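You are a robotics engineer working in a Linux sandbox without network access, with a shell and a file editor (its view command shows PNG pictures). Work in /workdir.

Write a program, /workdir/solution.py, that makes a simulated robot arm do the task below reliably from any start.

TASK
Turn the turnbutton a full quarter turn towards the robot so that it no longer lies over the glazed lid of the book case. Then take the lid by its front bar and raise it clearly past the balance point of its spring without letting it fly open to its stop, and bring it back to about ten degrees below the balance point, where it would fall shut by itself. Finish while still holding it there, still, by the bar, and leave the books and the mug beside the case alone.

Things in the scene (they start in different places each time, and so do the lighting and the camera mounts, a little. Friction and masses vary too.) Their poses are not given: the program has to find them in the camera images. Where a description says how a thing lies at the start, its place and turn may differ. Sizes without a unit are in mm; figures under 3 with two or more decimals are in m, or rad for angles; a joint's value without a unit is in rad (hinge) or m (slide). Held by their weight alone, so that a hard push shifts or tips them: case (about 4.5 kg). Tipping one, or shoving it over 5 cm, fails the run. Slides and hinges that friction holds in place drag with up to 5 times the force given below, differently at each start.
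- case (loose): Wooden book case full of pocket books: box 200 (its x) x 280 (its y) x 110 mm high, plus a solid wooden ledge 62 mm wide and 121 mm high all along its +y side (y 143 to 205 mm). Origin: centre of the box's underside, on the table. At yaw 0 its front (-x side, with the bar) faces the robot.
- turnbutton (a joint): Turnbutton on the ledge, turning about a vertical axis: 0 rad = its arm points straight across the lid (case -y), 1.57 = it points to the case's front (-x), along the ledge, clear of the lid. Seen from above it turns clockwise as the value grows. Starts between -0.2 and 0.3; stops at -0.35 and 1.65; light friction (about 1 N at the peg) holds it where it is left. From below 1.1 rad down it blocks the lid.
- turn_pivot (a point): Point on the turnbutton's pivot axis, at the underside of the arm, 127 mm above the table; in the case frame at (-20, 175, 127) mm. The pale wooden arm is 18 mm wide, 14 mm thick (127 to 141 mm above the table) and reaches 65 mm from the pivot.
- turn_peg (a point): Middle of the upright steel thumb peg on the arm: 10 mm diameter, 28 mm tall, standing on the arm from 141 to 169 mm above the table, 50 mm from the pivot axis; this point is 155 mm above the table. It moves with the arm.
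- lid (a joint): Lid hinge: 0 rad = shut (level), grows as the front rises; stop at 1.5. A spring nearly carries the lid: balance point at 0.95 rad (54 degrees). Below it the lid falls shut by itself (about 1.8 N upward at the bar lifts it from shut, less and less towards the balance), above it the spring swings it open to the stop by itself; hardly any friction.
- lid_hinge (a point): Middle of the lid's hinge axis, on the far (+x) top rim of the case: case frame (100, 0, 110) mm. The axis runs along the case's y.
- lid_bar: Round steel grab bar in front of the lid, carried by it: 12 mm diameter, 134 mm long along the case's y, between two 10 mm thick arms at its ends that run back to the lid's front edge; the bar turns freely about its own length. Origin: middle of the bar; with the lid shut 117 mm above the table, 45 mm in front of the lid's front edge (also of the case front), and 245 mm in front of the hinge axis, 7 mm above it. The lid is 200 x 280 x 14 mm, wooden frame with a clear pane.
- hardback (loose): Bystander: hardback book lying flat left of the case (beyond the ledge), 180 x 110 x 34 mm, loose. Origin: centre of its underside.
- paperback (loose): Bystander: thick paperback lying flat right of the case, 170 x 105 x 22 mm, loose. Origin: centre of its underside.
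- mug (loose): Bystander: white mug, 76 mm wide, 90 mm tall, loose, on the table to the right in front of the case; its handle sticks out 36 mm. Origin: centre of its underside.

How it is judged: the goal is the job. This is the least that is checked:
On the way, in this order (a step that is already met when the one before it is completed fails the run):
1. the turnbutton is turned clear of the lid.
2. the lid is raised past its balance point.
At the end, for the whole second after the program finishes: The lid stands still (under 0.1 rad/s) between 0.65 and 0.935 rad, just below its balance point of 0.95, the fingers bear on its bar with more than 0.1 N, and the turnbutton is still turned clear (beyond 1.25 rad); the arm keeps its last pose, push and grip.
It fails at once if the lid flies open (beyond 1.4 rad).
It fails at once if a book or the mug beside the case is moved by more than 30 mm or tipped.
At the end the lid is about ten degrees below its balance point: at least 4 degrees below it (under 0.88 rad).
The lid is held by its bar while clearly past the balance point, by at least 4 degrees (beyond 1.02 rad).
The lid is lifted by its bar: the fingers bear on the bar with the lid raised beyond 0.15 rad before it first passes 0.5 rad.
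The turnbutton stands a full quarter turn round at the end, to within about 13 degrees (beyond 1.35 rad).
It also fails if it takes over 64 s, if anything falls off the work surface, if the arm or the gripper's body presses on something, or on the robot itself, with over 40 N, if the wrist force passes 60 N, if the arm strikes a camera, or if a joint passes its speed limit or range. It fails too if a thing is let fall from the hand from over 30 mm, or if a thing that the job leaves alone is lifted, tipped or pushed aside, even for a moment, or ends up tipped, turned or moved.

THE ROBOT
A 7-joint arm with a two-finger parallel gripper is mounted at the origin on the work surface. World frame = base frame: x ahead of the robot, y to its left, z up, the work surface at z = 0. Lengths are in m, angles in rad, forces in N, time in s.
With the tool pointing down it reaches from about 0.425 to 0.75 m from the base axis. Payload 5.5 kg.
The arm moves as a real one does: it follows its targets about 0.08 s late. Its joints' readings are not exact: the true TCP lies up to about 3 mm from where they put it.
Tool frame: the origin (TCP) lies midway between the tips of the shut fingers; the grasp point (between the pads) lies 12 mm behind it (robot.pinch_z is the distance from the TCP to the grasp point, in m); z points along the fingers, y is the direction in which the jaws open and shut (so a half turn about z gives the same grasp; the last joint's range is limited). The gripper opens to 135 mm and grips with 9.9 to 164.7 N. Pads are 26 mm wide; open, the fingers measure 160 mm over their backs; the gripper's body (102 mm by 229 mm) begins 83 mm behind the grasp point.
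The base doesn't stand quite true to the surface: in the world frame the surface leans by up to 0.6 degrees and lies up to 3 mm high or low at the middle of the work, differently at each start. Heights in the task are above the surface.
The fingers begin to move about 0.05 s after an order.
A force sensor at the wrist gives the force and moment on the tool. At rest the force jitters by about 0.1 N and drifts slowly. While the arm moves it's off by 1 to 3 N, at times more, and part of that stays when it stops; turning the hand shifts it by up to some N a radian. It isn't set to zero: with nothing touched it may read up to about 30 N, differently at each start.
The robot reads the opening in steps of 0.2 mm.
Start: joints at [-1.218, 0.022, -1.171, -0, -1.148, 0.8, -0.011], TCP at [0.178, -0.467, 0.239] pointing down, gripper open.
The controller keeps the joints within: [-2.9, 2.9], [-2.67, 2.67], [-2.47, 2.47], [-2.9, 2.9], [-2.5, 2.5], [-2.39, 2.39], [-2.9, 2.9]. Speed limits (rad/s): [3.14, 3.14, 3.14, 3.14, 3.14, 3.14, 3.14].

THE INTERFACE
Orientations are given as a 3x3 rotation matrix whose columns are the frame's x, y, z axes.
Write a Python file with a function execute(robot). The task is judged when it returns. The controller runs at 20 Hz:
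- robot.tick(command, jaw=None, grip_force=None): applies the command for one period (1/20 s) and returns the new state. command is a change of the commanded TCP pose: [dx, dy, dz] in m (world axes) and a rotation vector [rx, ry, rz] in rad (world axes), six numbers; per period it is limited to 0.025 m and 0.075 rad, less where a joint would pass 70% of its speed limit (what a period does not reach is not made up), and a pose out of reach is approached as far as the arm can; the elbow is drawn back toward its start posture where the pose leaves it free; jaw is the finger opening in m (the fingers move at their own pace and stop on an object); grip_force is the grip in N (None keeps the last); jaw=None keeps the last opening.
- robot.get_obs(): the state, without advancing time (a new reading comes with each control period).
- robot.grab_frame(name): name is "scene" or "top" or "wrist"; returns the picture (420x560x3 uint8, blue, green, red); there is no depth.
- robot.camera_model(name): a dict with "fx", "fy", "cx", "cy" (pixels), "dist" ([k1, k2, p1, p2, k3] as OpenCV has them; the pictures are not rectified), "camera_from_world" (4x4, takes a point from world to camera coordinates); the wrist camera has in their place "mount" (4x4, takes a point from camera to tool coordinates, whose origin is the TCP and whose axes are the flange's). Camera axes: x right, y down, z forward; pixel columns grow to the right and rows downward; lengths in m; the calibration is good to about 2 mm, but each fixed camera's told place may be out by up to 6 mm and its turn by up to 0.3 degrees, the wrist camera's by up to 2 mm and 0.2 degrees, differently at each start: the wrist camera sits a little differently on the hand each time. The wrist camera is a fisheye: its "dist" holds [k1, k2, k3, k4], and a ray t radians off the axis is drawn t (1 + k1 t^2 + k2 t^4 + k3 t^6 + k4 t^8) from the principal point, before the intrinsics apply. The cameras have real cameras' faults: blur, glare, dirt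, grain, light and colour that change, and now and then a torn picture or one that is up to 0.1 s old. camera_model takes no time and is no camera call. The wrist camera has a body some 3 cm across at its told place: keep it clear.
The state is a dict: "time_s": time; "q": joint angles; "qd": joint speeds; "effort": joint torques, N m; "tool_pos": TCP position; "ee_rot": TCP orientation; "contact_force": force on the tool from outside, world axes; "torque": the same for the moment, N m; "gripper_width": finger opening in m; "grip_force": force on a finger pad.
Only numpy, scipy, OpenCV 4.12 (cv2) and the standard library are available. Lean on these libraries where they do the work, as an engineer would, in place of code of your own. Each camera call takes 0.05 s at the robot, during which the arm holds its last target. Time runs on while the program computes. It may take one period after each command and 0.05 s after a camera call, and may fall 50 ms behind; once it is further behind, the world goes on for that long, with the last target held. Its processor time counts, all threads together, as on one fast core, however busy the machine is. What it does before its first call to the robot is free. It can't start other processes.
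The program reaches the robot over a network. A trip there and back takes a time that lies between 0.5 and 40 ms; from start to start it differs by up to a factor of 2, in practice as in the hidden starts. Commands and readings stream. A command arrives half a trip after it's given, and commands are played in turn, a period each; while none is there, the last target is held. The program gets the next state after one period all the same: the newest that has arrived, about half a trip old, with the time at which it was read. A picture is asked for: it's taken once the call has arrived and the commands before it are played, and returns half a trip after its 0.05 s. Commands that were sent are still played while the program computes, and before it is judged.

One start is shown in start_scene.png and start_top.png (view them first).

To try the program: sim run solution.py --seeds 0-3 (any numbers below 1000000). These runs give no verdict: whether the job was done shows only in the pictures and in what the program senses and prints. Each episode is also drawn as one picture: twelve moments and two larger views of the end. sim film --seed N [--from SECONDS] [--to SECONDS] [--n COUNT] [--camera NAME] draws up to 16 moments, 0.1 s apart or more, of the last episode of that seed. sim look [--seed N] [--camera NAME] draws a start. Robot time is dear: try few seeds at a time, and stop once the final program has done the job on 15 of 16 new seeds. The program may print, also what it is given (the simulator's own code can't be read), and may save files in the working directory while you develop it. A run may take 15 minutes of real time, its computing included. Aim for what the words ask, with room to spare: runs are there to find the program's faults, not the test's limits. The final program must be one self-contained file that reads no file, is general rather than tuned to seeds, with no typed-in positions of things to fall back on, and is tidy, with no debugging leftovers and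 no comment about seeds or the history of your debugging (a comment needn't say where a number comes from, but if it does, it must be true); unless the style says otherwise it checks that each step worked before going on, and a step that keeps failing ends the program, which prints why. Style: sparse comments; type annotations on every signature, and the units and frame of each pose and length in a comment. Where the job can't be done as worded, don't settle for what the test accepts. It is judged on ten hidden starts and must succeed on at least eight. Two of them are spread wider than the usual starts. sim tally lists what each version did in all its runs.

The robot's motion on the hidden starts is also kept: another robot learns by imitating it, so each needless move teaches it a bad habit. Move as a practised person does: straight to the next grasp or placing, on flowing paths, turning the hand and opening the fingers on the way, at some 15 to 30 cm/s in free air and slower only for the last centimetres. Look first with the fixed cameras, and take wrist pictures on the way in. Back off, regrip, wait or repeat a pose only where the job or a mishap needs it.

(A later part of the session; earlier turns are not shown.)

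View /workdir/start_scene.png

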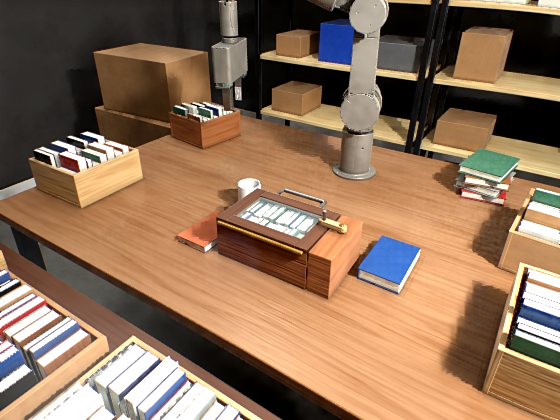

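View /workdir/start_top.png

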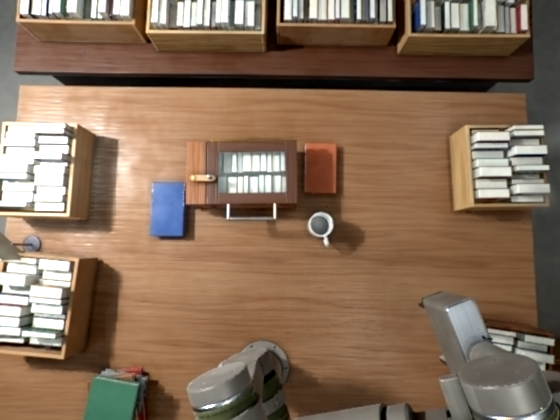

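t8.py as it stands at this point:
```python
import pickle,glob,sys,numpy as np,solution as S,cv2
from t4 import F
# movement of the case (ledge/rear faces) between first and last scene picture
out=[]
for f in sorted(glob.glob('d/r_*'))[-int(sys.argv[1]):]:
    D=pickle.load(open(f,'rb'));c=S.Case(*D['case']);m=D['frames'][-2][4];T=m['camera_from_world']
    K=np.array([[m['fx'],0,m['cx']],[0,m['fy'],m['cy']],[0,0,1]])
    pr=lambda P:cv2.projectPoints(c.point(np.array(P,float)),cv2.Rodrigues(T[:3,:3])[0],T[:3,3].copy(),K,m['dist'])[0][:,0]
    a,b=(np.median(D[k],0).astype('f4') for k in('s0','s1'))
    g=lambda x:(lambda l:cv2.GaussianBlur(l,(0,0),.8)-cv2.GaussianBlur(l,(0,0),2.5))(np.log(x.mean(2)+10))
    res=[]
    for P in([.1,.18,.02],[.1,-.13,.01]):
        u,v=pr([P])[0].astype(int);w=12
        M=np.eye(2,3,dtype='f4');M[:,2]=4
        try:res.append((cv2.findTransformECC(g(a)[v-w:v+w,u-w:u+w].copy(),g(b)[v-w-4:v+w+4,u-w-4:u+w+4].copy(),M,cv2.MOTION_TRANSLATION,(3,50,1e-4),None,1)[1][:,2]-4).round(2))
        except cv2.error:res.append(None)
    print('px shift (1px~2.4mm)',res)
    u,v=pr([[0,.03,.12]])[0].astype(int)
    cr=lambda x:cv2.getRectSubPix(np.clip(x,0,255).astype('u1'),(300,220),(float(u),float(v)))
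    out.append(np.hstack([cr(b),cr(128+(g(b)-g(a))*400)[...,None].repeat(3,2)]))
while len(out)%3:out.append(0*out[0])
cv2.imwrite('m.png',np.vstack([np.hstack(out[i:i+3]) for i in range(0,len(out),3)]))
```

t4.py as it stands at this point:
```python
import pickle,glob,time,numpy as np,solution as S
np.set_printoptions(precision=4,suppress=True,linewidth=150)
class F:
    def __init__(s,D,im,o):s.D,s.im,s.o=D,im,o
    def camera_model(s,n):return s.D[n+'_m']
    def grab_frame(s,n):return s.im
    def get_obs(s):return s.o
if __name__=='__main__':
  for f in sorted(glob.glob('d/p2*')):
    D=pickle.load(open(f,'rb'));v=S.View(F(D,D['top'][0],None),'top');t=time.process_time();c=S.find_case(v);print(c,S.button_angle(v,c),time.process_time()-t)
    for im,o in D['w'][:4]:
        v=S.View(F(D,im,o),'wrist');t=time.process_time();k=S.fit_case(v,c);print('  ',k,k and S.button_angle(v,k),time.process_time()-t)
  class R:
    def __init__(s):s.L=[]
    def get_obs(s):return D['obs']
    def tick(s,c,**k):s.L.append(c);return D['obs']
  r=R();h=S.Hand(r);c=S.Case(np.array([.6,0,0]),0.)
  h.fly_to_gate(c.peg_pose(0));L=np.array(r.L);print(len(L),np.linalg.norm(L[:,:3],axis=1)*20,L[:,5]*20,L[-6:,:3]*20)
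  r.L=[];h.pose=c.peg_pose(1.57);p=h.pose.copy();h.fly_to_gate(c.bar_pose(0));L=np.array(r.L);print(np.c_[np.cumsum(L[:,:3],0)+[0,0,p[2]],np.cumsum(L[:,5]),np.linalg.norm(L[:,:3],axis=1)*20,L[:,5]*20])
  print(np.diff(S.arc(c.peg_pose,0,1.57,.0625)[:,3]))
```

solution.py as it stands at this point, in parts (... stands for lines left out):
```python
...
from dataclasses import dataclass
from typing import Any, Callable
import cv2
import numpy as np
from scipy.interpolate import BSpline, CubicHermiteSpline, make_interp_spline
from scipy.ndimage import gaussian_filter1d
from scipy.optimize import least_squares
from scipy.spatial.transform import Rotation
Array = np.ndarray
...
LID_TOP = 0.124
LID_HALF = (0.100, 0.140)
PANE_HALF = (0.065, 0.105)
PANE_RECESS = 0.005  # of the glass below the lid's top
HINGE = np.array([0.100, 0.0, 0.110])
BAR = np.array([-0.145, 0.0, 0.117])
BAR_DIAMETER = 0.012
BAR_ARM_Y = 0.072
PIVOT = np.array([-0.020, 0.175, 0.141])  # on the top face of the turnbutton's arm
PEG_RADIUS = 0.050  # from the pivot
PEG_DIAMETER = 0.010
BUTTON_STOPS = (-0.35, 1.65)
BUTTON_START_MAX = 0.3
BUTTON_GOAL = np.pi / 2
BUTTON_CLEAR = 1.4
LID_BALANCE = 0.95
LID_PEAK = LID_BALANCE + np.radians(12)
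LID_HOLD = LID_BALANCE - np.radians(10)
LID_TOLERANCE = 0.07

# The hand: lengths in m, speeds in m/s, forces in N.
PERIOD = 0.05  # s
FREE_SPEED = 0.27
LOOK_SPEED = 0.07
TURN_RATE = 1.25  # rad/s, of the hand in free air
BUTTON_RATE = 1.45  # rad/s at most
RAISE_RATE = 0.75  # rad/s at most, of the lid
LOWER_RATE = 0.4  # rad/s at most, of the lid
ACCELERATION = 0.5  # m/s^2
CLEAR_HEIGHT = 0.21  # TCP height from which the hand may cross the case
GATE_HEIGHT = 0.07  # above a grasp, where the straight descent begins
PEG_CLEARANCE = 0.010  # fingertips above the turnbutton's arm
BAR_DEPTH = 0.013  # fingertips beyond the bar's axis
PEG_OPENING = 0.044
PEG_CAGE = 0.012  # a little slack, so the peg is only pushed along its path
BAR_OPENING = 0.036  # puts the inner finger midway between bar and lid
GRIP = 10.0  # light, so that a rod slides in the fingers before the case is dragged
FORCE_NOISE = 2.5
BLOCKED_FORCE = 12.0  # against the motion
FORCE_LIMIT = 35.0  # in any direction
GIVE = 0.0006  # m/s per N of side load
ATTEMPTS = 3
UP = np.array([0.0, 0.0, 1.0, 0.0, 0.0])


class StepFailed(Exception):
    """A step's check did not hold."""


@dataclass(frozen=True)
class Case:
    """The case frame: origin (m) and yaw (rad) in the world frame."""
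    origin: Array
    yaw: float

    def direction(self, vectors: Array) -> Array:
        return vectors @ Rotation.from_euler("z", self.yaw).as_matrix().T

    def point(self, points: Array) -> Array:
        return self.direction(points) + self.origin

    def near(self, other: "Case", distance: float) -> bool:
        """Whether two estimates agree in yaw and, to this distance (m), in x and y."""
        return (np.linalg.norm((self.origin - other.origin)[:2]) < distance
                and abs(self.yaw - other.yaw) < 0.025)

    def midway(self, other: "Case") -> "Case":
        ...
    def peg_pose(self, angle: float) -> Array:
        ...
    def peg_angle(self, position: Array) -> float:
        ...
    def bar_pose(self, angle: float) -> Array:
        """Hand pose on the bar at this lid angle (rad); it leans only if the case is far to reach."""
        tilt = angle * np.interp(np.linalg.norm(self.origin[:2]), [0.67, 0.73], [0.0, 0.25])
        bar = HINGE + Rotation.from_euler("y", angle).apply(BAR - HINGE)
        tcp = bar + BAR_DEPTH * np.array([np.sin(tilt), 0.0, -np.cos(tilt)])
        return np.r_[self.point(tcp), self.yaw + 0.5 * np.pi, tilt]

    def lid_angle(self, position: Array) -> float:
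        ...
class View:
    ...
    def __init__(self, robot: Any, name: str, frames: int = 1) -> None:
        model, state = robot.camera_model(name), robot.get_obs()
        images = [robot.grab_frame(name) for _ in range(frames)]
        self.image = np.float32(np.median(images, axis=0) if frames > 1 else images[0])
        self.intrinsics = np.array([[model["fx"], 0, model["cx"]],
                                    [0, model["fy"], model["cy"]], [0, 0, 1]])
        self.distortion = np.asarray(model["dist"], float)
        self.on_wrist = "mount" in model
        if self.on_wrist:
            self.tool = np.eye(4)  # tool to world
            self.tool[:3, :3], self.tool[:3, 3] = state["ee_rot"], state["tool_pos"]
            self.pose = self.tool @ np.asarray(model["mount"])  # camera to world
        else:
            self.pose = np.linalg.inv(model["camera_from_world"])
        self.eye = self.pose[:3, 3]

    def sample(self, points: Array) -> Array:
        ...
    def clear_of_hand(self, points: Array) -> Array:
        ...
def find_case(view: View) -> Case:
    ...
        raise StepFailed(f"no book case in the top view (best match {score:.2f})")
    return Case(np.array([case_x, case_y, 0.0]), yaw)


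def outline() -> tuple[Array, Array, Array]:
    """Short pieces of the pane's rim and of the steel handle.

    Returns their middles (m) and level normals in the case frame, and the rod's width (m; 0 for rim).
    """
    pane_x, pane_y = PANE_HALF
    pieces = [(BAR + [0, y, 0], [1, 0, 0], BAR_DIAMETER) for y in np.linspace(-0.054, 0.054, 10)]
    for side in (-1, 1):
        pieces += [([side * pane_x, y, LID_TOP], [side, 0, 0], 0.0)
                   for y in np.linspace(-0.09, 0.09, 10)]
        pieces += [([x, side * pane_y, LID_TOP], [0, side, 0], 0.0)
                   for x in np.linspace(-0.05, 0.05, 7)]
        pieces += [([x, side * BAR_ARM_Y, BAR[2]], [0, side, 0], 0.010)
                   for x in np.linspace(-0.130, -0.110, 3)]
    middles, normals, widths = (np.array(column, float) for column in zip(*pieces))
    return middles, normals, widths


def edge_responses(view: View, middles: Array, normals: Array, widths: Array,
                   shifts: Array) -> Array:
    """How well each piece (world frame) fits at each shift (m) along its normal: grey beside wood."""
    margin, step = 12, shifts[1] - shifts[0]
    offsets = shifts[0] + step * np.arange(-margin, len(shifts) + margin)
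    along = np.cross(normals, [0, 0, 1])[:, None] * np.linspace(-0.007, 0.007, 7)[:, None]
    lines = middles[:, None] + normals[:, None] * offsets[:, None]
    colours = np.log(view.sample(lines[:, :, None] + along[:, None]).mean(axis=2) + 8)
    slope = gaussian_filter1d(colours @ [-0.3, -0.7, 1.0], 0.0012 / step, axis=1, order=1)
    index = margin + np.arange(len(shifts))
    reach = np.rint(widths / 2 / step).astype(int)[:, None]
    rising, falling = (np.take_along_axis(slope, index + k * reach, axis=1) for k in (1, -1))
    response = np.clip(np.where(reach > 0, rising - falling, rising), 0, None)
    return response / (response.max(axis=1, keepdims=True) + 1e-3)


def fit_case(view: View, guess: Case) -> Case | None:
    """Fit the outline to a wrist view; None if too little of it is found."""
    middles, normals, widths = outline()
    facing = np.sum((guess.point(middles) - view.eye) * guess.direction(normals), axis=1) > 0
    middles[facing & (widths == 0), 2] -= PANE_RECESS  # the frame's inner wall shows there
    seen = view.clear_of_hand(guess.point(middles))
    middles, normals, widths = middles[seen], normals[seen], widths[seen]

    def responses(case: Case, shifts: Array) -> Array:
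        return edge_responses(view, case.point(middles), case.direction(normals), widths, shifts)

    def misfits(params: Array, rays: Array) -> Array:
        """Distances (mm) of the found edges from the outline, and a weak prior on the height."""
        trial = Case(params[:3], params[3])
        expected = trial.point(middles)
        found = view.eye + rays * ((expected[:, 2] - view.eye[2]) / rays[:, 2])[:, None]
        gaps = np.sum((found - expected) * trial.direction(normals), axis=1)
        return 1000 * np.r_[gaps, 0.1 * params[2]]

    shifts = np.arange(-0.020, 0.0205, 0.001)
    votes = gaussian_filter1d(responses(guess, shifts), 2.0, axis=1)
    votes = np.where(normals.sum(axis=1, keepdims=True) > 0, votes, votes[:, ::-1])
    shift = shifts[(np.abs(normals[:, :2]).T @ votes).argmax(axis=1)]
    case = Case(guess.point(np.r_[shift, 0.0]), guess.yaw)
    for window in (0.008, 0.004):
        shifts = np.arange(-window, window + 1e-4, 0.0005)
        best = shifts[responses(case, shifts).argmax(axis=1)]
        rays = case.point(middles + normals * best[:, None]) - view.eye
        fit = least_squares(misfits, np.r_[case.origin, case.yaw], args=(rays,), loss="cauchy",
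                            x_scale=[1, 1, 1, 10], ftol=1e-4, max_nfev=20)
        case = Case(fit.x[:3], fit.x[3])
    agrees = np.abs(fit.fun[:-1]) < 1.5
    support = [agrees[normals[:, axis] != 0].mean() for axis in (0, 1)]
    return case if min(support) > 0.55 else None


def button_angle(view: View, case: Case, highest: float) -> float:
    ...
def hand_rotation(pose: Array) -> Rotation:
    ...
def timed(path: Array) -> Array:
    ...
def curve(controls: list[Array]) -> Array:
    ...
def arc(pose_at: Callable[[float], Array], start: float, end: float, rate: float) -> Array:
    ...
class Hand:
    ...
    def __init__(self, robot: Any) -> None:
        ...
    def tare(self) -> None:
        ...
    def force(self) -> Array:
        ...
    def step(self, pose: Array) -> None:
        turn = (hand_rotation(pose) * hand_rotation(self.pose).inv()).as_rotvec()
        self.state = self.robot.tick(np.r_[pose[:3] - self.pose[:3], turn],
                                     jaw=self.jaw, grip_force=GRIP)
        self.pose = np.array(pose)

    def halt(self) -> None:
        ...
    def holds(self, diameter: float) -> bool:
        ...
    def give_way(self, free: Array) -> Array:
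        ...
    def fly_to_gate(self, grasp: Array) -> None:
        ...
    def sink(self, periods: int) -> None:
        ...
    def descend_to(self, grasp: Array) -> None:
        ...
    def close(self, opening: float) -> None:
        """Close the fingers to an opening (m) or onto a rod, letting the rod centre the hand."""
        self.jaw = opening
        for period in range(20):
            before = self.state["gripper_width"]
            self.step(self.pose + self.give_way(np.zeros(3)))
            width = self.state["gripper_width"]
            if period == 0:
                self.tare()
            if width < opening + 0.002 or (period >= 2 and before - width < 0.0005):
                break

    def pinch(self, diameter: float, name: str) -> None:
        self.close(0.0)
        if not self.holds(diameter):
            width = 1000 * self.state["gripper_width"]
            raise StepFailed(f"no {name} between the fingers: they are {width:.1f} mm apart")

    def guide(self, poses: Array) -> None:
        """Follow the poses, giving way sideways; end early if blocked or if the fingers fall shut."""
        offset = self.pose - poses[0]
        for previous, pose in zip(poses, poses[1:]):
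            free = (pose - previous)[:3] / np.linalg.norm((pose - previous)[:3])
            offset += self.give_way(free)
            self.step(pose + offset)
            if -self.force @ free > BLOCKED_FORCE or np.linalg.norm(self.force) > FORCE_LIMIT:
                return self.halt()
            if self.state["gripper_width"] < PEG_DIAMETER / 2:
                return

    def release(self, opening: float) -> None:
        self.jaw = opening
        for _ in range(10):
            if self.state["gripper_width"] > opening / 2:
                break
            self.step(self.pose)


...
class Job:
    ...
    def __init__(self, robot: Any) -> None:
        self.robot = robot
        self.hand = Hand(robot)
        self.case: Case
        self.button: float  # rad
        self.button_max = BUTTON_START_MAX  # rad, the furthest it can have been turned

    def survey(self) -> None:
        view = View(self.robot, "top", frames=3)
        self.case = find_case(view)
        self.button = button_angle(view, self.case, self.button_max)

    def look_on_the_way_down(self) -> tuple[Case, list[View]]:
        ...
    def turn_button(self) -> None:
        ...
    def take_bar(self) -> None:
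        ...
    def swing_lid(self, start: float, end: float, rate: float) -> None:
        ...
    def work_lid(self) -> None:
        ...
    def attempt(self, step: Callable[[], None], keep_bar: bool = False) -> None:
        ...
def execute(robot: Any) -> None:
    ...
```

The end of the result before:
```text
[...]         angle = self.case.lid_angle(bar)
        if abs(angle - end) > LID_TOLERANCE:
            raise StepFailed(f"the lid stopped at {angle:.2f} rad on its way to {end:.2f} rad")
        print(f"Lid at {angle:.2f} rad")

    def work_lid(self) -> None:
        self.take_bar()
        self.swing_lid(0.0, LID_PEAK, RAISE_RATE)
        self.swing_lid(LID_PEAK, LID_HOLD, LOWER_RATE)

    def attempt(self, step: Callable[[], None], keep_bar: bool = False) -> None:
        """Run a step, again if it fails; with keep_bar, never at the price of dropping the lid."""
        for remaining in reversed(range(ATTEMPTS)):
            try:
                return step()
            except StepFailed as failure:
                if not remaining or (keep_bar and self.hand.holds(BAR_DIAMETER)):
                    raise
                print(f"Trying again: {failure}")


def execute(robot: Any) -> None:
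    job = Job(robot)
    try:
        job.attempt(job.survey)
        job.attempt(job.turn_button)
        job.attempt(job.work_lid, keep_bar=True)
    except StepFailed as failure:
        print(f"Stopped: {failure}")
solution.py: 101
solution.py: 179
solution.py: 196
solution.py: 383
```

```bash
cd /workdir; python3 - <<'E'
s=open('solution.py').read()
def rep(a,b):
    global s
    assert s.count(a)==1,a
    s=s.replace(a,b)
rep('''            if width < opening + 0.002 or (period >= 2 and before - width < 0.0005):
''','''            gripping = self.state["grip_force"] > GRIP / 2 and before - width < 0.0005
            if gripping or width < opening + 0.002:
''')
rep("light, so that a rod slides in the fingers before the case is dragged","light, to limit the side loads passed on to the case")
rep("it leans only if the case is far to reach","it leans only for a distant case")
rep("Returns their middles (m) and level normals in the case frame, and the rod's width (m; 0 for rim).","Returns middles (m) and level normals in the case frame, and rod widths (m; 0 for the rim).")
rep("How well each piece (world frame) fits at each shift (m) along its normal: grey beside wood.","How clearly grey meets wood at each piece (world frame) and shift (m) along its normal.")
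rep("end early if blocked or if the fingers fall shut.","end early if blocked or the fingers fall shut.")
rep('''    def direction(self, vectors: Array) -> Array:
''','''    def direction(self, vectors: Array) -> Array:
        """Vectors from case axes to world axes."""
''')
rep('''    def point(self, points: Array) -> Array:
''','''    def point(self, points: Array) -> Array:
        """Points (m) from the case frame to the world frame."""
''')
rep('''    def release(self, opening: float) -> None:
''','''    def release(self, opening: float) -> None:
        """Open to this width (m), waiting only until the fingers are off what they held."""
''')
rep('''    def pinch(self, diameter: float, name: str) -> None:
''','''    def pinch(self, diameter: float, name: str) -> None:
        """Shut the fingers and check that a rod of this diameter (m) is between them."""
''')
rep('''    shifts = np.arange(-0.020, 0.0205, 0.001)
''','''    # The pieces vote on a shift in the case's x and y; then each finds its own edge for the fit.
    shifts = np.arange(-0.020, 0.0205, 0.001)
''')
rep("            self.tool = np.eye(4)  # tool to world","            self.tool = np.eye(4)  # tool to world, m")
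rep('''np.asarray(model["mount"])  # camera to world''','''np.asarray(model["mount"])  # camera to world, m''')
rep("UP = np.array([0.0, 0.0, 1.0, 0.0, 0.0])","UP = np.array([0.0, 0.0, 1.0, 0.0, 0.0])  # as a change of hand pose")
open('solution.py','w').write(s)
E
cat > inj.py <<'E'

_d=Hand.descend_to; _n=[0]
def _bad(self,g):
    _n[0]+=1
    return _d(self,g+(.024*UP if _n[0] in(1,3) else 0))
Hand.descend_to=_bad
E
cat solution.py inj.py tail.py > dev3.py; cat solution.py tail.py > dev.py; sim run dev3.py --seeds 13 | grep -v drawn; sim run dev.py --seeds 28,31,43 | grep -v drawn; python3 t8.py 4
cat > t11.py <<'E'
import pickle,glob,sys,numpy as np,solution as S,cv2
from scipy.spatial.transform import Rotation as R
from t4 import F
out=[]
for f in sorted(glob.glob('d/r_*'))[-4:]:
    D=pickle.load(open(f,'rb'));c=S.Case(*D['case']);m=D['frames'][-2][4];T=m['camera_from_world']
    K=np.array([[m['fx'],0,m['cx']],[0,m['fy'],m['cy']],[0,0,1]])
    pr=lambda P:cv2.projectPoints(c.point(np.array(P,float)),cv2.Rodrigues(T[:3,:3])[0],T[:3,3].copy(),K,m['dist'])[0][:,0]
    im=cv2.resize(np.median(D['s1'],0).astype('u1'),None,fx=3,fy=3,interpolation=cv2.INTER_CUBIC)
    Q=np.array([[.1,.14,.124],[-.1,.14,.124],[-.1,-.14,.124],[.1,-.14,.124]])
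    for a,col in((.776,(0,255,0)),(.88,(0,0,255)),(.65,(255,0,0))):
        cv2.polylines(im,[np.int32(pr(S.HINGE+R.from_euler('y',a).apply(Q-S.HINGE))*3+1)],True,col)
    u,v=pr([[0,.03,.17]])[0]*3;out.append(cv2.getRectSubPix(im,(480,480),(u,v)))
cv2.imwrite('m2.png',np.hstack(out))
E
python3 t11.py
```

View /workdir/m2.png

```text
seed 13: ran (26.03 s, 0.21 s of it while the program computed)
  peaks (forces smoothed over 0.04 s; joint_speed as a share of its limit): {'wrist_N': 14.9, 'joint_speed': 0.47}
  printed:
    survey t=0.57 [0.615 0.14  0.   ] 0.419 btn -0.35 frames 3
        descend_to 10 Fmax 2.8 Fend [-0.5  0.4 -2.1] w 0.0439 err [ 0.6  1.6 -2.4]
        close 6 Fmax 0.7 Fend [0.2 0.3 0.4] w 0.0135 err [-0.2  1.3 -0.1]
        guide 42 Fmax 1.8 Fend [-0.2 -0.5  0.5] w 0.0120 err [ 0.9 -2.7  0.6]
        close 4 Fmax 0.2 Fend [-0. -0. -0.] w 0.0012 err [ 0.  -1.1  0.6]
    turn_button t=7.59 [0.6161 0.1411 0.003 ] 0.377 btn 0.00 frames 5
    Trying again: no peg between the fingers: they are 1.2 mm apart
        descend_to 20 Fmax 1.5 Fend [-0.   0.3 -1.1] w 0.0439 err [ 0.1 -0.4  1.1]
        close 6 Fmax 0.3 Fend [-0.  -0.2  0.2] w 0.0135 err [ 0.2 -0.4  0.5]
        guide 42 Fmax 3.0 Fend [ 0.1 -1.4 -0.2] w 0.0120 err [ 2.  -1.6  1.1]
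        close 3 Fmax 2.5 Fend [ 2.4  0.5 -0.6] w 0.0095 err [ 0.9 -0.8  0.9]
    Turnbutton at 1.55 rad
    turn_button t=13.56 [0.616  0.1413 0.0022] 0.377 btn 1.55 frames 7
        descend_to 11 Fmax 1.3 Fend [ 0.   0.1 -1.2] w 0.0361 err [ 0.7 -0.2  3.9]
        close 7 Fmax 0.5 Fend [0.1 0.2 0.3] w 0.0008 err [ 0.3 -0.3  0.9]
    take_bar t=16.89 [0.6181 0.1404 0.0022] 0.376 btn 1.55 frames 9
    Trying again: no bar between the fingers: they are 0.8 mm apart
        descend_to 20 Fmax 1.1 Fend [-0.3  0.2 -0.3] w 0.0361 err [ 0.3 -0.3  1.9]
        close 6 Fmax 4.7 Fend [-2.8 -2.5  1.3] w 0.0120 err [ 0.  -0.3  0.6]
    take_bar t=19.62 [0.6192 0.1399 0.002 ] 0.376 btn 1.55 frames 11
        guide 59 Fmax 9.6 Fend [ 2.4 -4.  -0.7] w 0.0119 err [ 1.6 -2.6 -0.2]
    Lid at 1.16 rad
        guide 37 Fmax 16.3 Fend [ 1.   5.6 -4.4] w 0.0119 err [0.2 0.6 0.1]
    Lid at 0.78 rad
    final offset mm [ 0.3 -1.6 -0.3]
1 run
seed 28: ran (17.81 s, 0.23 s of it while the program computed)
  peaks (forces smoothed over 0.04 s; joint_speed as a share of its limit): {'wrist_N': 14.98, 'joint_speed': 0.49}
  printed:
    survey t=0.57 [ 0.56  -0.015  0.   ] -0.576 btn 0.07 frames 3
        descend_to 19 Fmax 1.5 Fend [ 0.2 -0.4 -0.7] w 0.0439 err [-0.   0.2  1.3]
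        close 6 Fmax 0.6 Fend [0.1 0.1 0.5] w 0.0135 err [ 0.1 -0.3  0.6]
        guide 44 Fmax 2.5 Fend [-0.1 -0.9 -0.2] w 0.0120 err [ 0.5 -2.7 -1.8]
        close 3 Fmax 6.3 Fend [ 2.4 -2.2 -5.4] w 0.0097 err [ 0.7 -1.3 -0.6]
    Turnbutton at 1.55 rad
    turn_button t=7.69 [ 0.5624 -0.0169  0.0031] -0.563 btn 1.55 frames 5
        descend_to 21 Fmax 1.9 Fend [ 0.3 -0.4 -1.3] w 0.0361 err [ 0.7 -0.2  2.8]
        close 6 Fmax 3.7 Fend [ 0.2 -2.1  3.1] w 0.0117 err [ 1.2 -0.3  1.4]
    take_bar t=11.41 [ 0.5623 -0.017   0.0004] -0.562 btn 1.55 frames 7
        guide 59 Fmax 7.2 Fend [-2.3 -1.6  4.5] w 0.0117 err [-1.1 -0.4  0.6]
    Lid at 1.16 rad
        guide 37 Fmax 16.6 Fend [ 0.2 -5.4 -4.1] w 0.0117 err [ 0.1 -1.   0.5]
    Lid at 0.78 rad
    final offset mm [-0.2  0.5  2. ]
seed 31: ran (17.19 s, 0.23 s of it while the program computed)
  peaks (forces smoothed over 0.04 s; joint_speed as a share of its limit): {'wrist_N': 19.15, 'joint_speed': 0.48}
  printed:
    survey t=0.60 [ 0.62  -0.265  0.   ] -0.262 btn 0.01 frames 3
        descend_to 18 Fmax 2.0 Fend [ 0.4 -0.1 -0.9] w 0.0439 err [ 0.3 -0.1  1.2]
        close 6 Fmax 0.4 Fend [-0.2  0.1  0.2] w 0.0137 err [ 0.1 -0.1  0.5]
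        guide 43 Fmax 4.3 Fend [ 1.6 -1.9  0. ] w 0.0120 err [-0.  -0.8  1. ]
        close 3 Fmax 1.0 Fend [ 0.4 -0.2 -0. ] w 0.0095 err [-0.1 -0.5  1. ]
    Turnbutton at 1.56 rad
    turn_button t=7.08 [ 0.6123 -0.2629  0.0045] -0.251 btn 1.56 frames 5
        descend_to 20 Fmax 2.1 Fend [ 0.3  0.1 -1.2] w 0.0361 err [ 0.2 -0.3  1.5]
        close 6 Fmax 5.5 Fend [0.4 4.1 0.6] w 0.0117 err [ 0.8 -0.7  0.6]
    take_bar t=10.77 [ 0.6138 -0.2646  0.0054] -0.247 btn 1.56 frames 7
        guide 59 Fmax 8.2 Fend [-1.8 -3.5  3.1] w 0.0117 err [-1.7 -2.3  1.2]
    Lid at 1.16 rad
        guide 37 Fmax 19.4 Fend [ 4.6  5.2 -4.4] w 0.0117 err [0.8 0.7 0.1]
    Lid at 0.78 rad
    final offset mm [-0.7 -1.2  2.2]
seed 43: ran (17.74 s, 0.23 s of it while the program computed)
  peaks (forces smoothed over 0.04 s; joint_speed as a share of its limit): {'wrist_N': 17.56, 'joint_speed': 0.47}
  printed:
    survey t=0.60 [ 0.64  -0.035  0.   ] 0.419 btn -0.01 frames 3
        descend_to 17 Fmax 2.3 Fend [ 0.8  0.  -2.2] w 0.0439 err [-0.1  0.6  1.2]
        close 6 Fmax 0.6 Fend [ 0.1 -0.1  0.3] w 0.0137 err [ 0.  -0.2  0.4]
        guide 44 Fmax 5.2 Fend [ 0.3 -2.4 -2.4] w 0.0120 err [ 1.4 -2.6 -1.8]
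        close 3 Fmax 6.9 Fend [ 1.4  0.1 -6.7] w 0.0095 err [ 0.9 -1.1 -0.5]
    Turnbutton at 1.54 rad
    turn_button t=7.58 [ 0.6455 -0.0367  0.0081] 0.450 btn 1.54 frames 5
        descend_to 21 Fmax 1.4 Fend [ 0.1 -0.1 -0.9] w 0.0361 err [-0.  -0.6  1.2]
        close 6 Fmax 9.1 Fend [0.  3.9 0.6] w 0.0117 err [ 0.8 -1.   0.6]
    take_bar t=11.31 [ 0.6459 -0.0363  0.0065] 0.449 btn 1.54 frames 7
        guide 59 Fmax 8.7 Fend [-3.5  5.1  3.4] w 0.0117 err [-1.1 -0.   1.1]
    Lid at 1.16 rad
        guide 37 Fmax 20.1 Fend [ 1.2  6.3 -5.2] w 0.0117 err [0.4 1.1 0.1]
    Lid at 0.78 rad
    final offset mm [0.3 0.  1.6]
3 run
px shift (1px~2.4mm) [array([ 0.77, -0.18], dtype=float32), array([0.06, 0.3 ], dtype=float32)]
px shift (1px~2.4mm) [array([-0.06, -0.04], dtype=float32), array([ 0.04, -0.17], dtype=float32)]
px shift (1px~2.4mm) [array([ 0.21, -0.08], dtype=float32), array([0.05, 0.01], dtype=float32)]
px shift (1px~2.4mm) [array([ 0.25, -0.1 ], dtype=float32), array([-0.07,  0.12], dtype=float32)]
```

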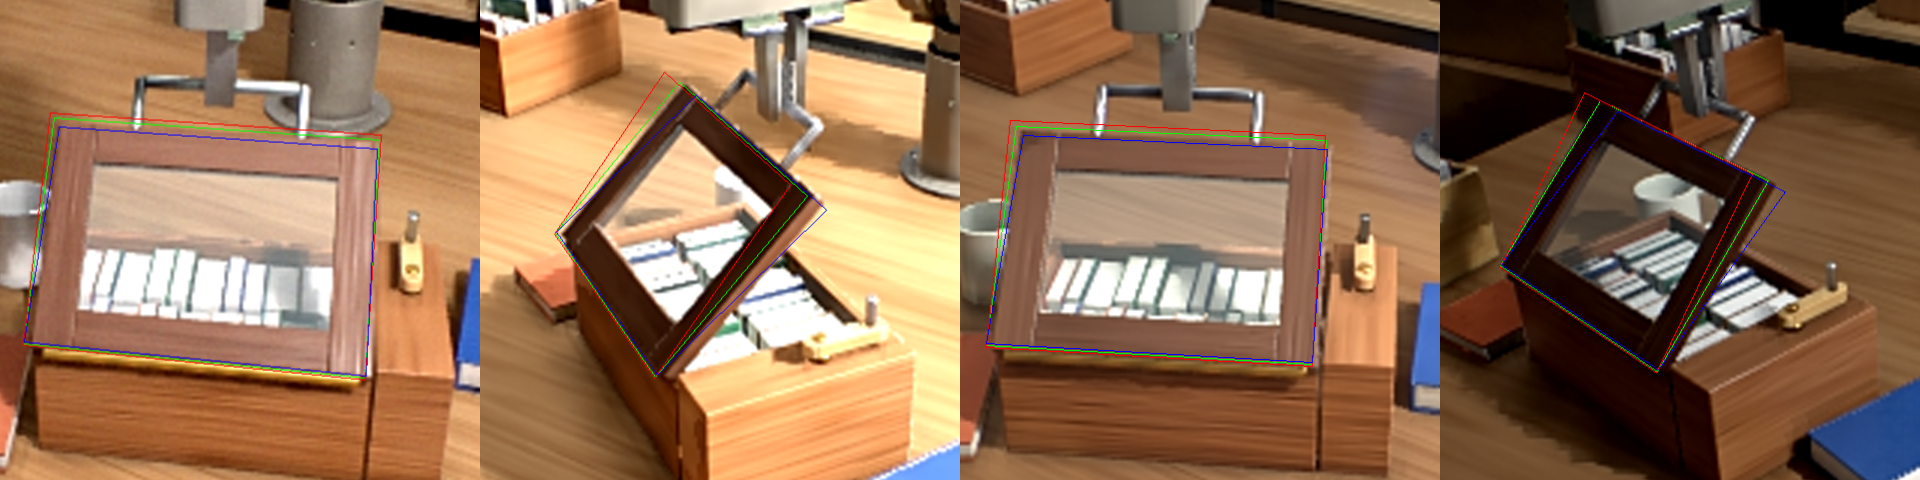

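```bash
cd /workdir; cat > t12.py <<'E'
import pickle,glob,sys,numpy as np,solution as S,cv2
from t4 import F
np.set_printoptions(precision=1,suppress=True,linewidth=190)
seen=set()
for f in sorted(glob.glob('d/r_*'))[::-1]:
    D=pickle.load(open(f,'rb'));c=S.Case(*D['case']);key=tuple(D['o0']['contact_force'].round(2))
    if key in seen:continue
    seen.add(key)
    T=[x for x in D['frames'] if x[0]=='top'];W=[x for x in D['frames'] if x[0]=='wrist'][0]
    w=S.View(F({'wrist_m':W[4]},W[1],W[2]),'wrist');k=S.fit_case(w,c);b=S.button_angle(w,k,.3)
    v=S.View(F({'top_m':T[0][4]},np.median([t[1] for t in T],0),None),'top');c0=S.find_case(v)
    v.clear_of_hand=lambda p:np.ones(len(p),bool);c1=S.fit_case(v,c0)
    e=lambda c_:'%5.2f peg err %s yaw %.3f'%(S.button_angle(v,c_,.3)-b,1000*(c_.peg_pose(S.button_angle(v,c_,.3))-k.peg_pose(b))[:2],c_.yaw-k.yaw)
    print('%5.2f |'%b,e(c0),'|',c1 and e(c1),c1 and c1.origin[2].round(3))
E
python3 t12.py
```

```text
-0.05 |  0.06 peg err [ 6.2 -1.7] yaw -0.010 | None None
-0.09 |  0.08 peg err [-5.7  2. ] yaw -0.031 |  0.10 peg err [-8.2  2.4] yaw -0.011 0.013
-0.09 |  0.16 peg err [-7.8  5.6] yaw -0.011 |  0.04 peg err [-10.7   4.1] yaw 0.014 0.034
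-0.01 | -0.34 peg err [8.7 5.5] yaw 0.040 |  0.04 peg err [-0.5 -3.5] yaw -0.005 0.022
 0.01 | -0.02 peg err [ 0.3 -1. ] yaw 0.021 |  0.04 peg err [-3.5 -1.7] yaw -0.005 0.026
 0.07 |  0.00 peg err [-10.2   1.4] yaw 0.001 | None None
 0.19 | -0.16 peg err [ 4.6 -5.4] yaw 0.017 |  0.00 peg err [-2.  -5.9] yaw 0.007 0.031
 0.13 | -0.08 peg err [-9.9 -5.8] yaw 0.016 |  0.02 peg err [-14.4  -2.8] yaw 0.003 0.029
-0.11 | -0.14 peg err [1.  0.1] yaw 0.012 |  0.04 peg err [-10.8  -0.2] yaw 0.009 0.032
-0.07 | -0.12 peg err [6.3 3.2] yaw 0.017 |  0.02 peg err [2.4 0.6] yaw 0.000 0.017
 0.23 |  0.00 peg err [ 2.  -3.4] yaw -0.001 | None None
```

```bash
cd /workdir; python3 - <<'E'
s=open('solution.py').read()
def rep(a,b):
    global s
    assert s.count(a)==1,a
    s=s.replace(a,b)
rep("BUTTON_START_MAX = 0.3","BUTTON_START = (-0.2, 0.3)")
rep("self.button_max = BUTTON_START_MAX ","self.button_max = BUTTON_START[1] ")
rep("self.button = button_angle(view, self.case, self.button_max)\n","self.button = float(np.clip(button_angle(view, self.case, self.button_max), *BUTTON_START))\n")
rep('''        turn = (hand_rotation(pose)''','''        """Command one period's motion towards the pose, within the controller's limits."""
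        change = pose - self.pose
        pose = self.pose + change / max(1.0, np.linalg.norm(change[:3]) / MAX_SHIFT,
                                        np.linalg.norm(change[3:]) / MAX_TURN)
        turn = (hand_rotation(pose)''')
rep("self.pose = np.array(pose)","self.pose = pose")
rep("PERIOD = 0.05  # s\n","PERIOD = 0.05  # s\nMAX_SHIFT = 0.025  # per period\nMAX_TURN = 0.075  # rad per period\n")
open('solution.py','w').write(s)
E
awk 'length>100{print FNR}' solution.py; sim run solution.py --seeds 1000-1007
```

```text
seed 1000: ran (17.03 s, 0.16 s of it while the program computed)
  peaks (forces smoothed over 0.04 s; joint_speed as a share of its limit): {'wrist_N': 19.36, 'joint_speed': 0.48}
  printed:
    Turnbutton at 1.55 rad
    Lid at 1.15 rad
    Lid at 0.79 rad
seed 1001: ran (17.51 s, 0.16 s of it while the program computed)
  peaks (forces smoothed over 0.04 s; joint_speed as a share of its limit): {'wrist_N': 17.15, 'joint_speed': 0.46}
  printed:
    Turnbutton at 1.55 rad
    Lid at 1.16 rad
    Lid at 0.78 rad
seed 1002: ran (17.26 s, 0.16 s of it while the program computed)
  peaks (forces smoothed over 0.04 s; joint_speed as a share of its limit): {'wrist_N': 10.38, 'joint_speed': 0.48}
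  printed:
    Turnbutton at 1.57 rad
    Lid at 1.16 rad
    Lid at 0.77 rad
seed 1003: ran (17.05 s, 0.16 s of it while the program computed)
  peaks (forces smoothed over 0.04 s; joint_speed as a share of its limit): {'wrist_N': 17.23, 'joint_speed': 0.46}
  printed:
    Turnbutton at 1.55 rad
    Lid at 1.16 rad
    Lid at 0.78 rad
seed 1004: ran (16.47 s, 0.17 s of it while the program computed)
  peaks (forces smoothed over 0.04 s; joint_speed as a share of its limit): {'wrist_N': 15.47, 'joint_speed': 0.48}
  printed:
    Turnbutton at 1.56 rad
    Lid at 1.16 rad
    Lid at 0.78 rad
seed 1005: ran (16.81 s, 0.17 s of it while the program computed)
  peaks (forces smoothed over 0.04 s; joint_speed as a share of its limit): {'wrist_N': 16.93, 'joint_speed': 0.47}
  printed:
    Turnbutton at 1.56 rad
    Lid at 1.16 rad
    Lid at 0.78 rad
seed 1006: ran (17.29 s, 0.19 s of it while the program computed)
  peaks (forces smoothed over 0.04 s; joint_speed as a share of its limit): {'wrist_N': 16.25, 'joint_speed': 0.48}
  printed:
    Turnbutton at 1.56 rad
    Lid at 1.16 rad
    Lid at 0.78 rad
seed 1007: ran (17.32 s, 0.16 s of it while the program computed)
  peaks (forces smoothed over 0.04 s; joint_speed as a share of its limit): {'wrist_N': 12.88, 'joint_speed': 0.47}
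  printed:
    Turnbutton at 1.56 rad
    Lid at 1.16 rad
    Lid at 0.78 rad
seed 1000 drawn, picture: /workdir/pics/film_34_1000.png
seed 1001 drawn, picture: /workdir/pics/film_34_1001.png
seed 1002 drawn, picture: /workdir/pics/film_34_1002.png
seed 1003 drawn, picture: /workdir/pics/film_34_1003.png
seed 1004 drawn, picture: /workdir/pics/film_34_1004.png
seed 1005 drawn, picture: /workdir/pics/film_34_1005.png
seed 1006 drawn, picture: /workdir/pics/film_34_1006.png
seed 1007 drawn, picture: /workdir/pics/film_34_1007.png
8 run
```

```bash
cd /workdir; sim run solution.py --seeds 1008-1015 | grep -v -e printed -e drawn; python3 -c "
import cv2,glob,numpy as np
L=[]
for s in range(1000,1016):
    im=cv2.imread(glob.glob('pics/film_*_%d.png'%s)[0])
    L.append(np.hstack([im[60:225,40:260],im[510:675,940:1160],cv2.resize(im[760:1000,180:420],(165,165))]))
cv2.imwrite('m.png',cv2.resize(np.vstack([np.hstack(L[i:i+2]) for i in range(0,16,2)]),None,fx=1.4,fy=1.4,interpolation=cv2.INTER_CUBIC))"; sim film --seed 1009 --from 3 --to 12 --n 16 --camera scene; sim tally
```

View /workdir/m.png

```text
seed 1008: ran (17.01 s, 0.19 s of it while the program computed)
  peaks (forces smoothed over 0.04 s; joint_speed as a share of its limit): {'wrist_N': 15.99, 'joint_speed': 0.48}
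    Turnbutton at 1.57 rad
    Lid at 1.16 rad
    Lid at 0.78 rad
seed 1009: ran (16.72 s, 0.17 s of it while the program computed)
  peaks (forces smoothed over 0.04 s; joint_speed as a share of its limit): {'wrist_N': 12.36, 'joint_speed': 0.48}
    Turnbutton at 1.56 rad
    Lid at 1.16 rad
    Lid at 0.78 rad
seed 1010: ran (17.03 s, 0.18 s of it while the program computed)
  peaks (forces smoothed over 0.04 s; joint_speed as a share of its limit): {'wrist_N': 16.74, 'joint_speed': 0.46}
    Turnbutton at 1.54 rad
    Lid at 1.16 rad
    Lid at 0.78 rad
seed 1011: ran (17.07 s, 0.19 s of it while the program computed)
  peaks (forces smoothed over 0.04 s; joint_speed as a share of its limit): {'wrist_N': 17.59, 'joint_speed': 0.47}
    Turnbutton at 1.56 rad
    Lid at 1.16 rad
    Lid at 0.78 rad
seed 1012: ran (17.29 s, 0.15 s of it while the program computed)
  peaks (forces smoothed over 0.04 s; joint_speed as a share of its limit): {'wrist_N': 14.8, 'joint_speed': 0.48}
    Turnbutton at 1.57 rad
    Lid at 1.16 rad
    Lid at 0.78 rad
seed 1013: ran (16.81 s, 0.17 s of it while the program computed)
  peaks (forces smoothed over 0.04 s; joint_speed as a share of its limit): {'wrist_N': 17.72, 'joint_speed': 0.46}
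    Turnbutton at 1.54 rad
    Lid at 1.16 rad
    Lid at 0.78 rad
seed 1014: ran (17.27 s, 0.17 s of it while the program computed)
  peaks (forces smoothed over 0.04 s; joint_speed as a share of its limit): {'wrist_N': 17.11, 'joint_speed': 0.46}
    Turnbutton at 1.56 rad
    Lid at 1.16 rad
    Lid at 0.78 rad
seed 1015: ran (16.86 s, 0.17 s of it while the program computed)
  peaks (forces smoothed over 0.04 s; joint_speed as a share of its limit): {'wrist_N': 17.11, 'joint_speed': 0.48}
    Turnbutton at 1.55 rad
    Lid at 1.16 rad
    Lid at 0.79 rad
8 run
picture: /workdir/pics/part_0_1009.png
version 1, probe.py: 1 runs, on seeds 0; peak wrist force 0 N, highest fall 0 mm, largest shift of a thing to be left alone 0 mm
version 2, probe2.py: 2 runs, on seeds 0,9; peak wrist force 2 N, highest fall 0 mm, largest shift of a thing to be left alone 0 mm
version 3, dev.py: 2 runs, on seeds 0,9; peak wrist force 14 N, highest fall 0 mm, largest shift of a thing to be left alone 0 mm
version 4, dev0.py: 2 runs, on seeds 9,14; peak wrist force 14 N, highest fall 0 mm, largest shift of a thing to be left alone 0 mm
version 5, dev.py: 2 runs, on seeds 9,14; peak wrist force 18 N, highest fall 0 mm, largest shift of a thing to be left alone 0 mm
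version 6, dev.py: 5 runs, on seeds 11,19,25,28,44; peak wrist force 24 N, highest fall 0 mm, largest shift of a thing to be left alone 0 mm
version 7, dev.py: 3 runs, on seeds 19,25,28; peak wrist force 21 N, highest fall 0 mm, largest shift of a thing to be left alone 0 mm
version 8, dev2.py: 5 runs, on seeds 9,19,25,28,44; peak wrist force 13 N, highest fall 0 mm, largest shift of a thing to be left alone 0 mm
version 9, dev3.py: 1 runs, on seeds 13; peak wrist force 15 N, highest fall 0 mm, largest shift of a thing to be left alone 0 mm
version 10, dev.py: 3 runs, on seeds 28,31,43; peak wrist force 19 N, highest fall 0 mm, largest shift of a thing to be left alone 0 mm
version 11, solution.py as it stands: 16 runs, on seeds 1000-1015; peak wrist force 19 N, highest fall 0 mm, largest shift of a thing to be left alone 0 mm
```

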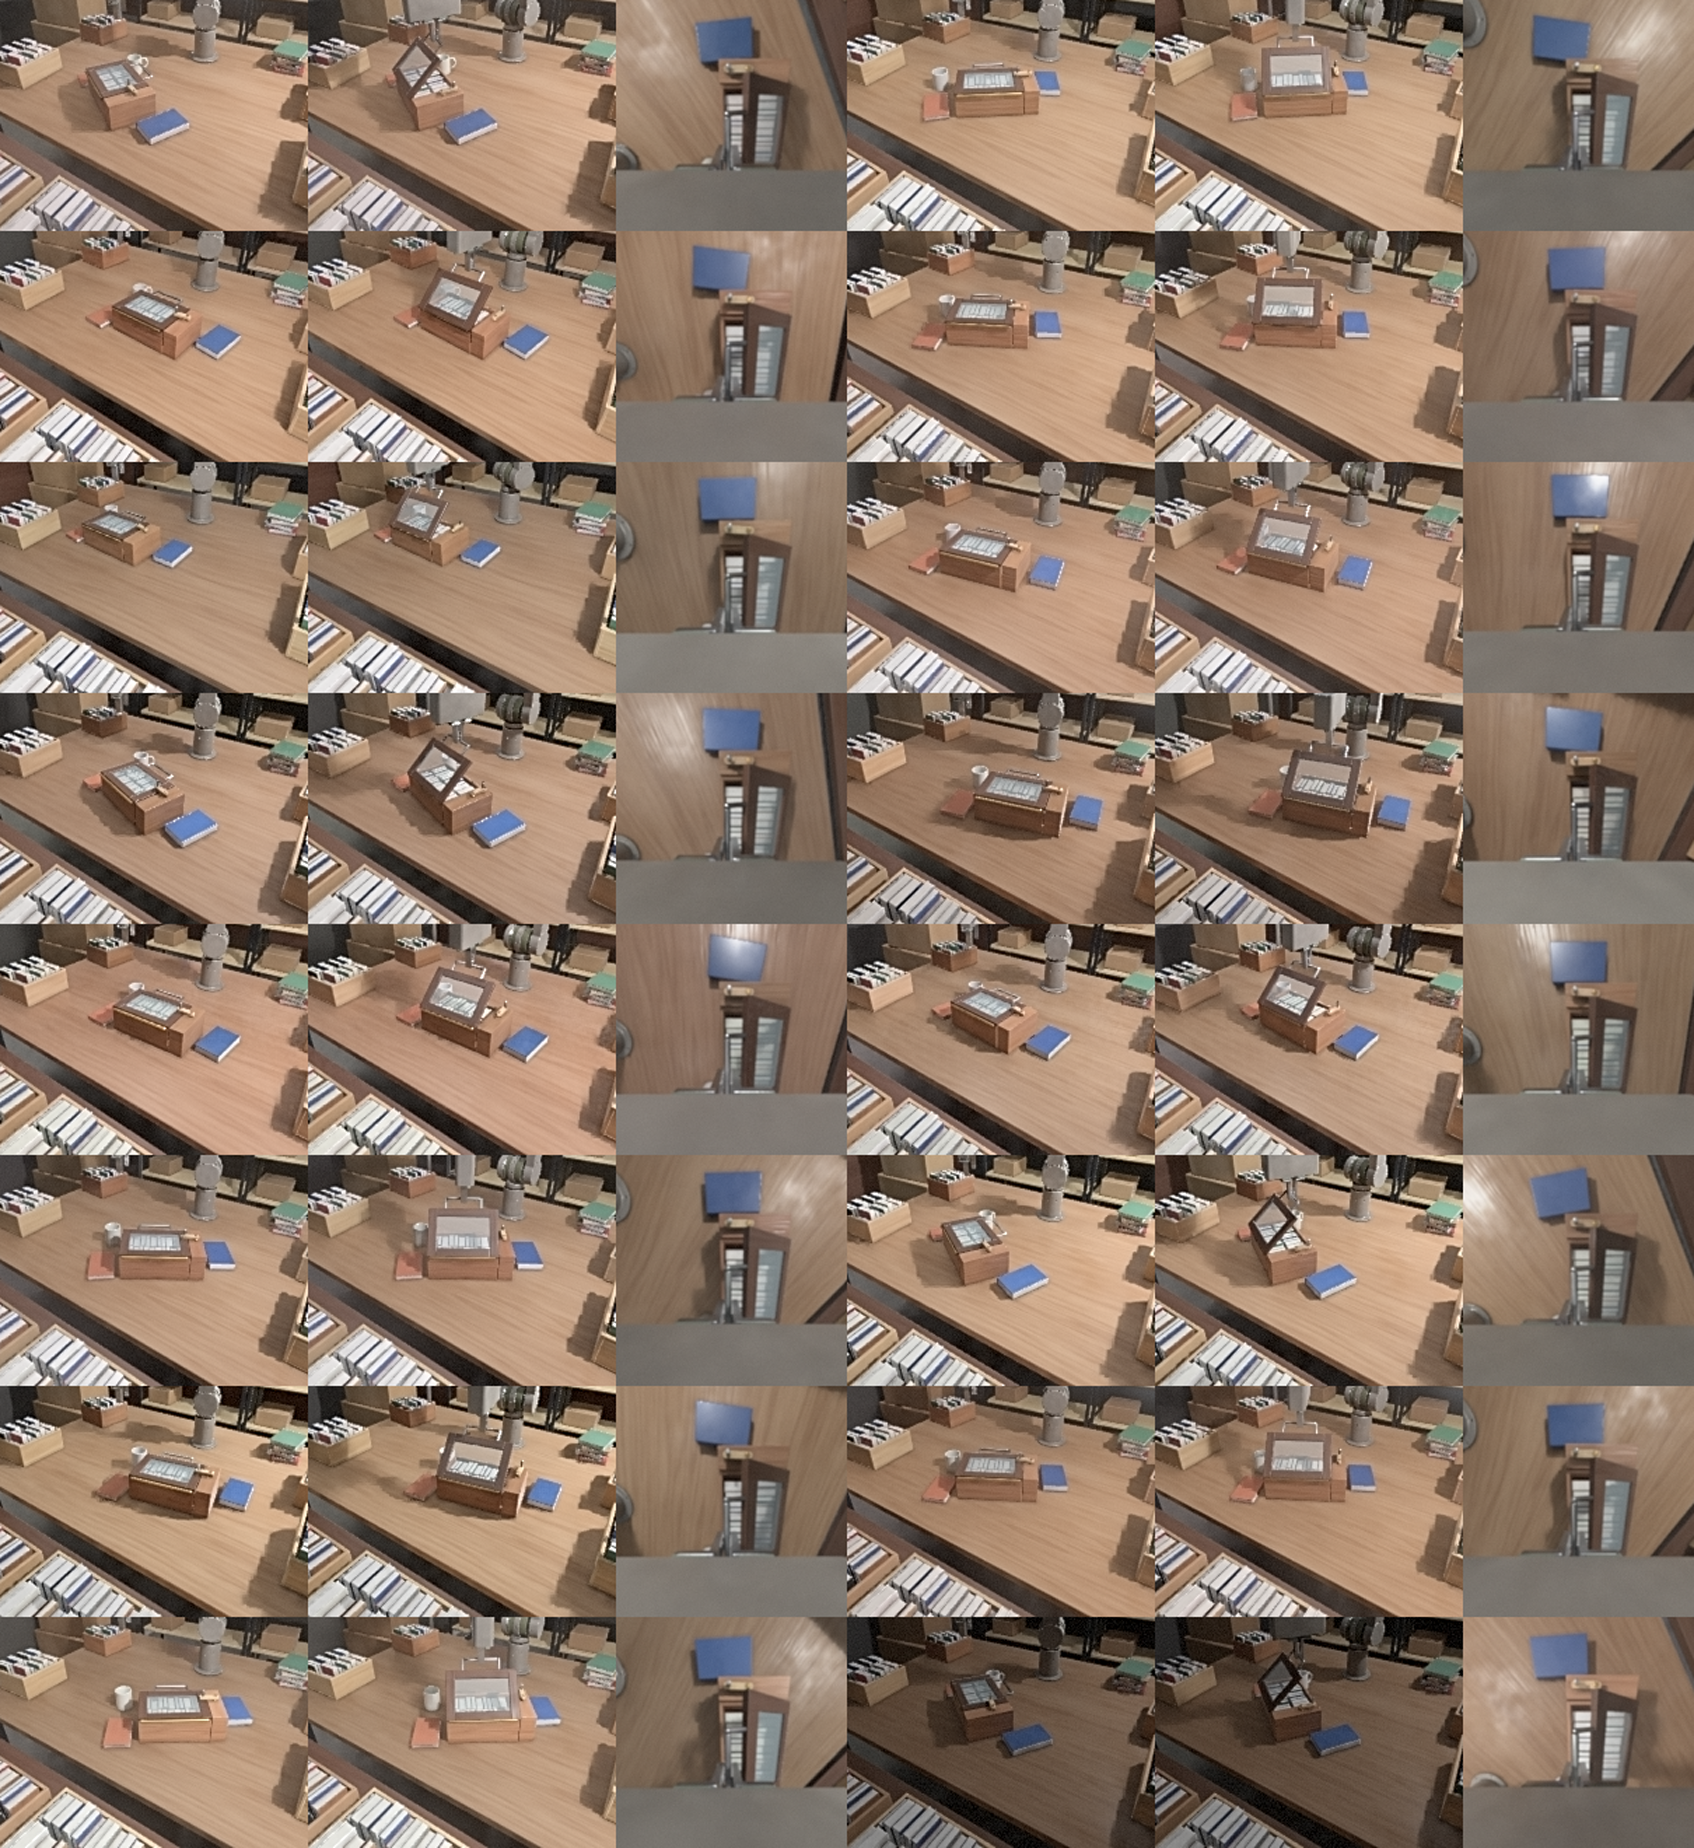

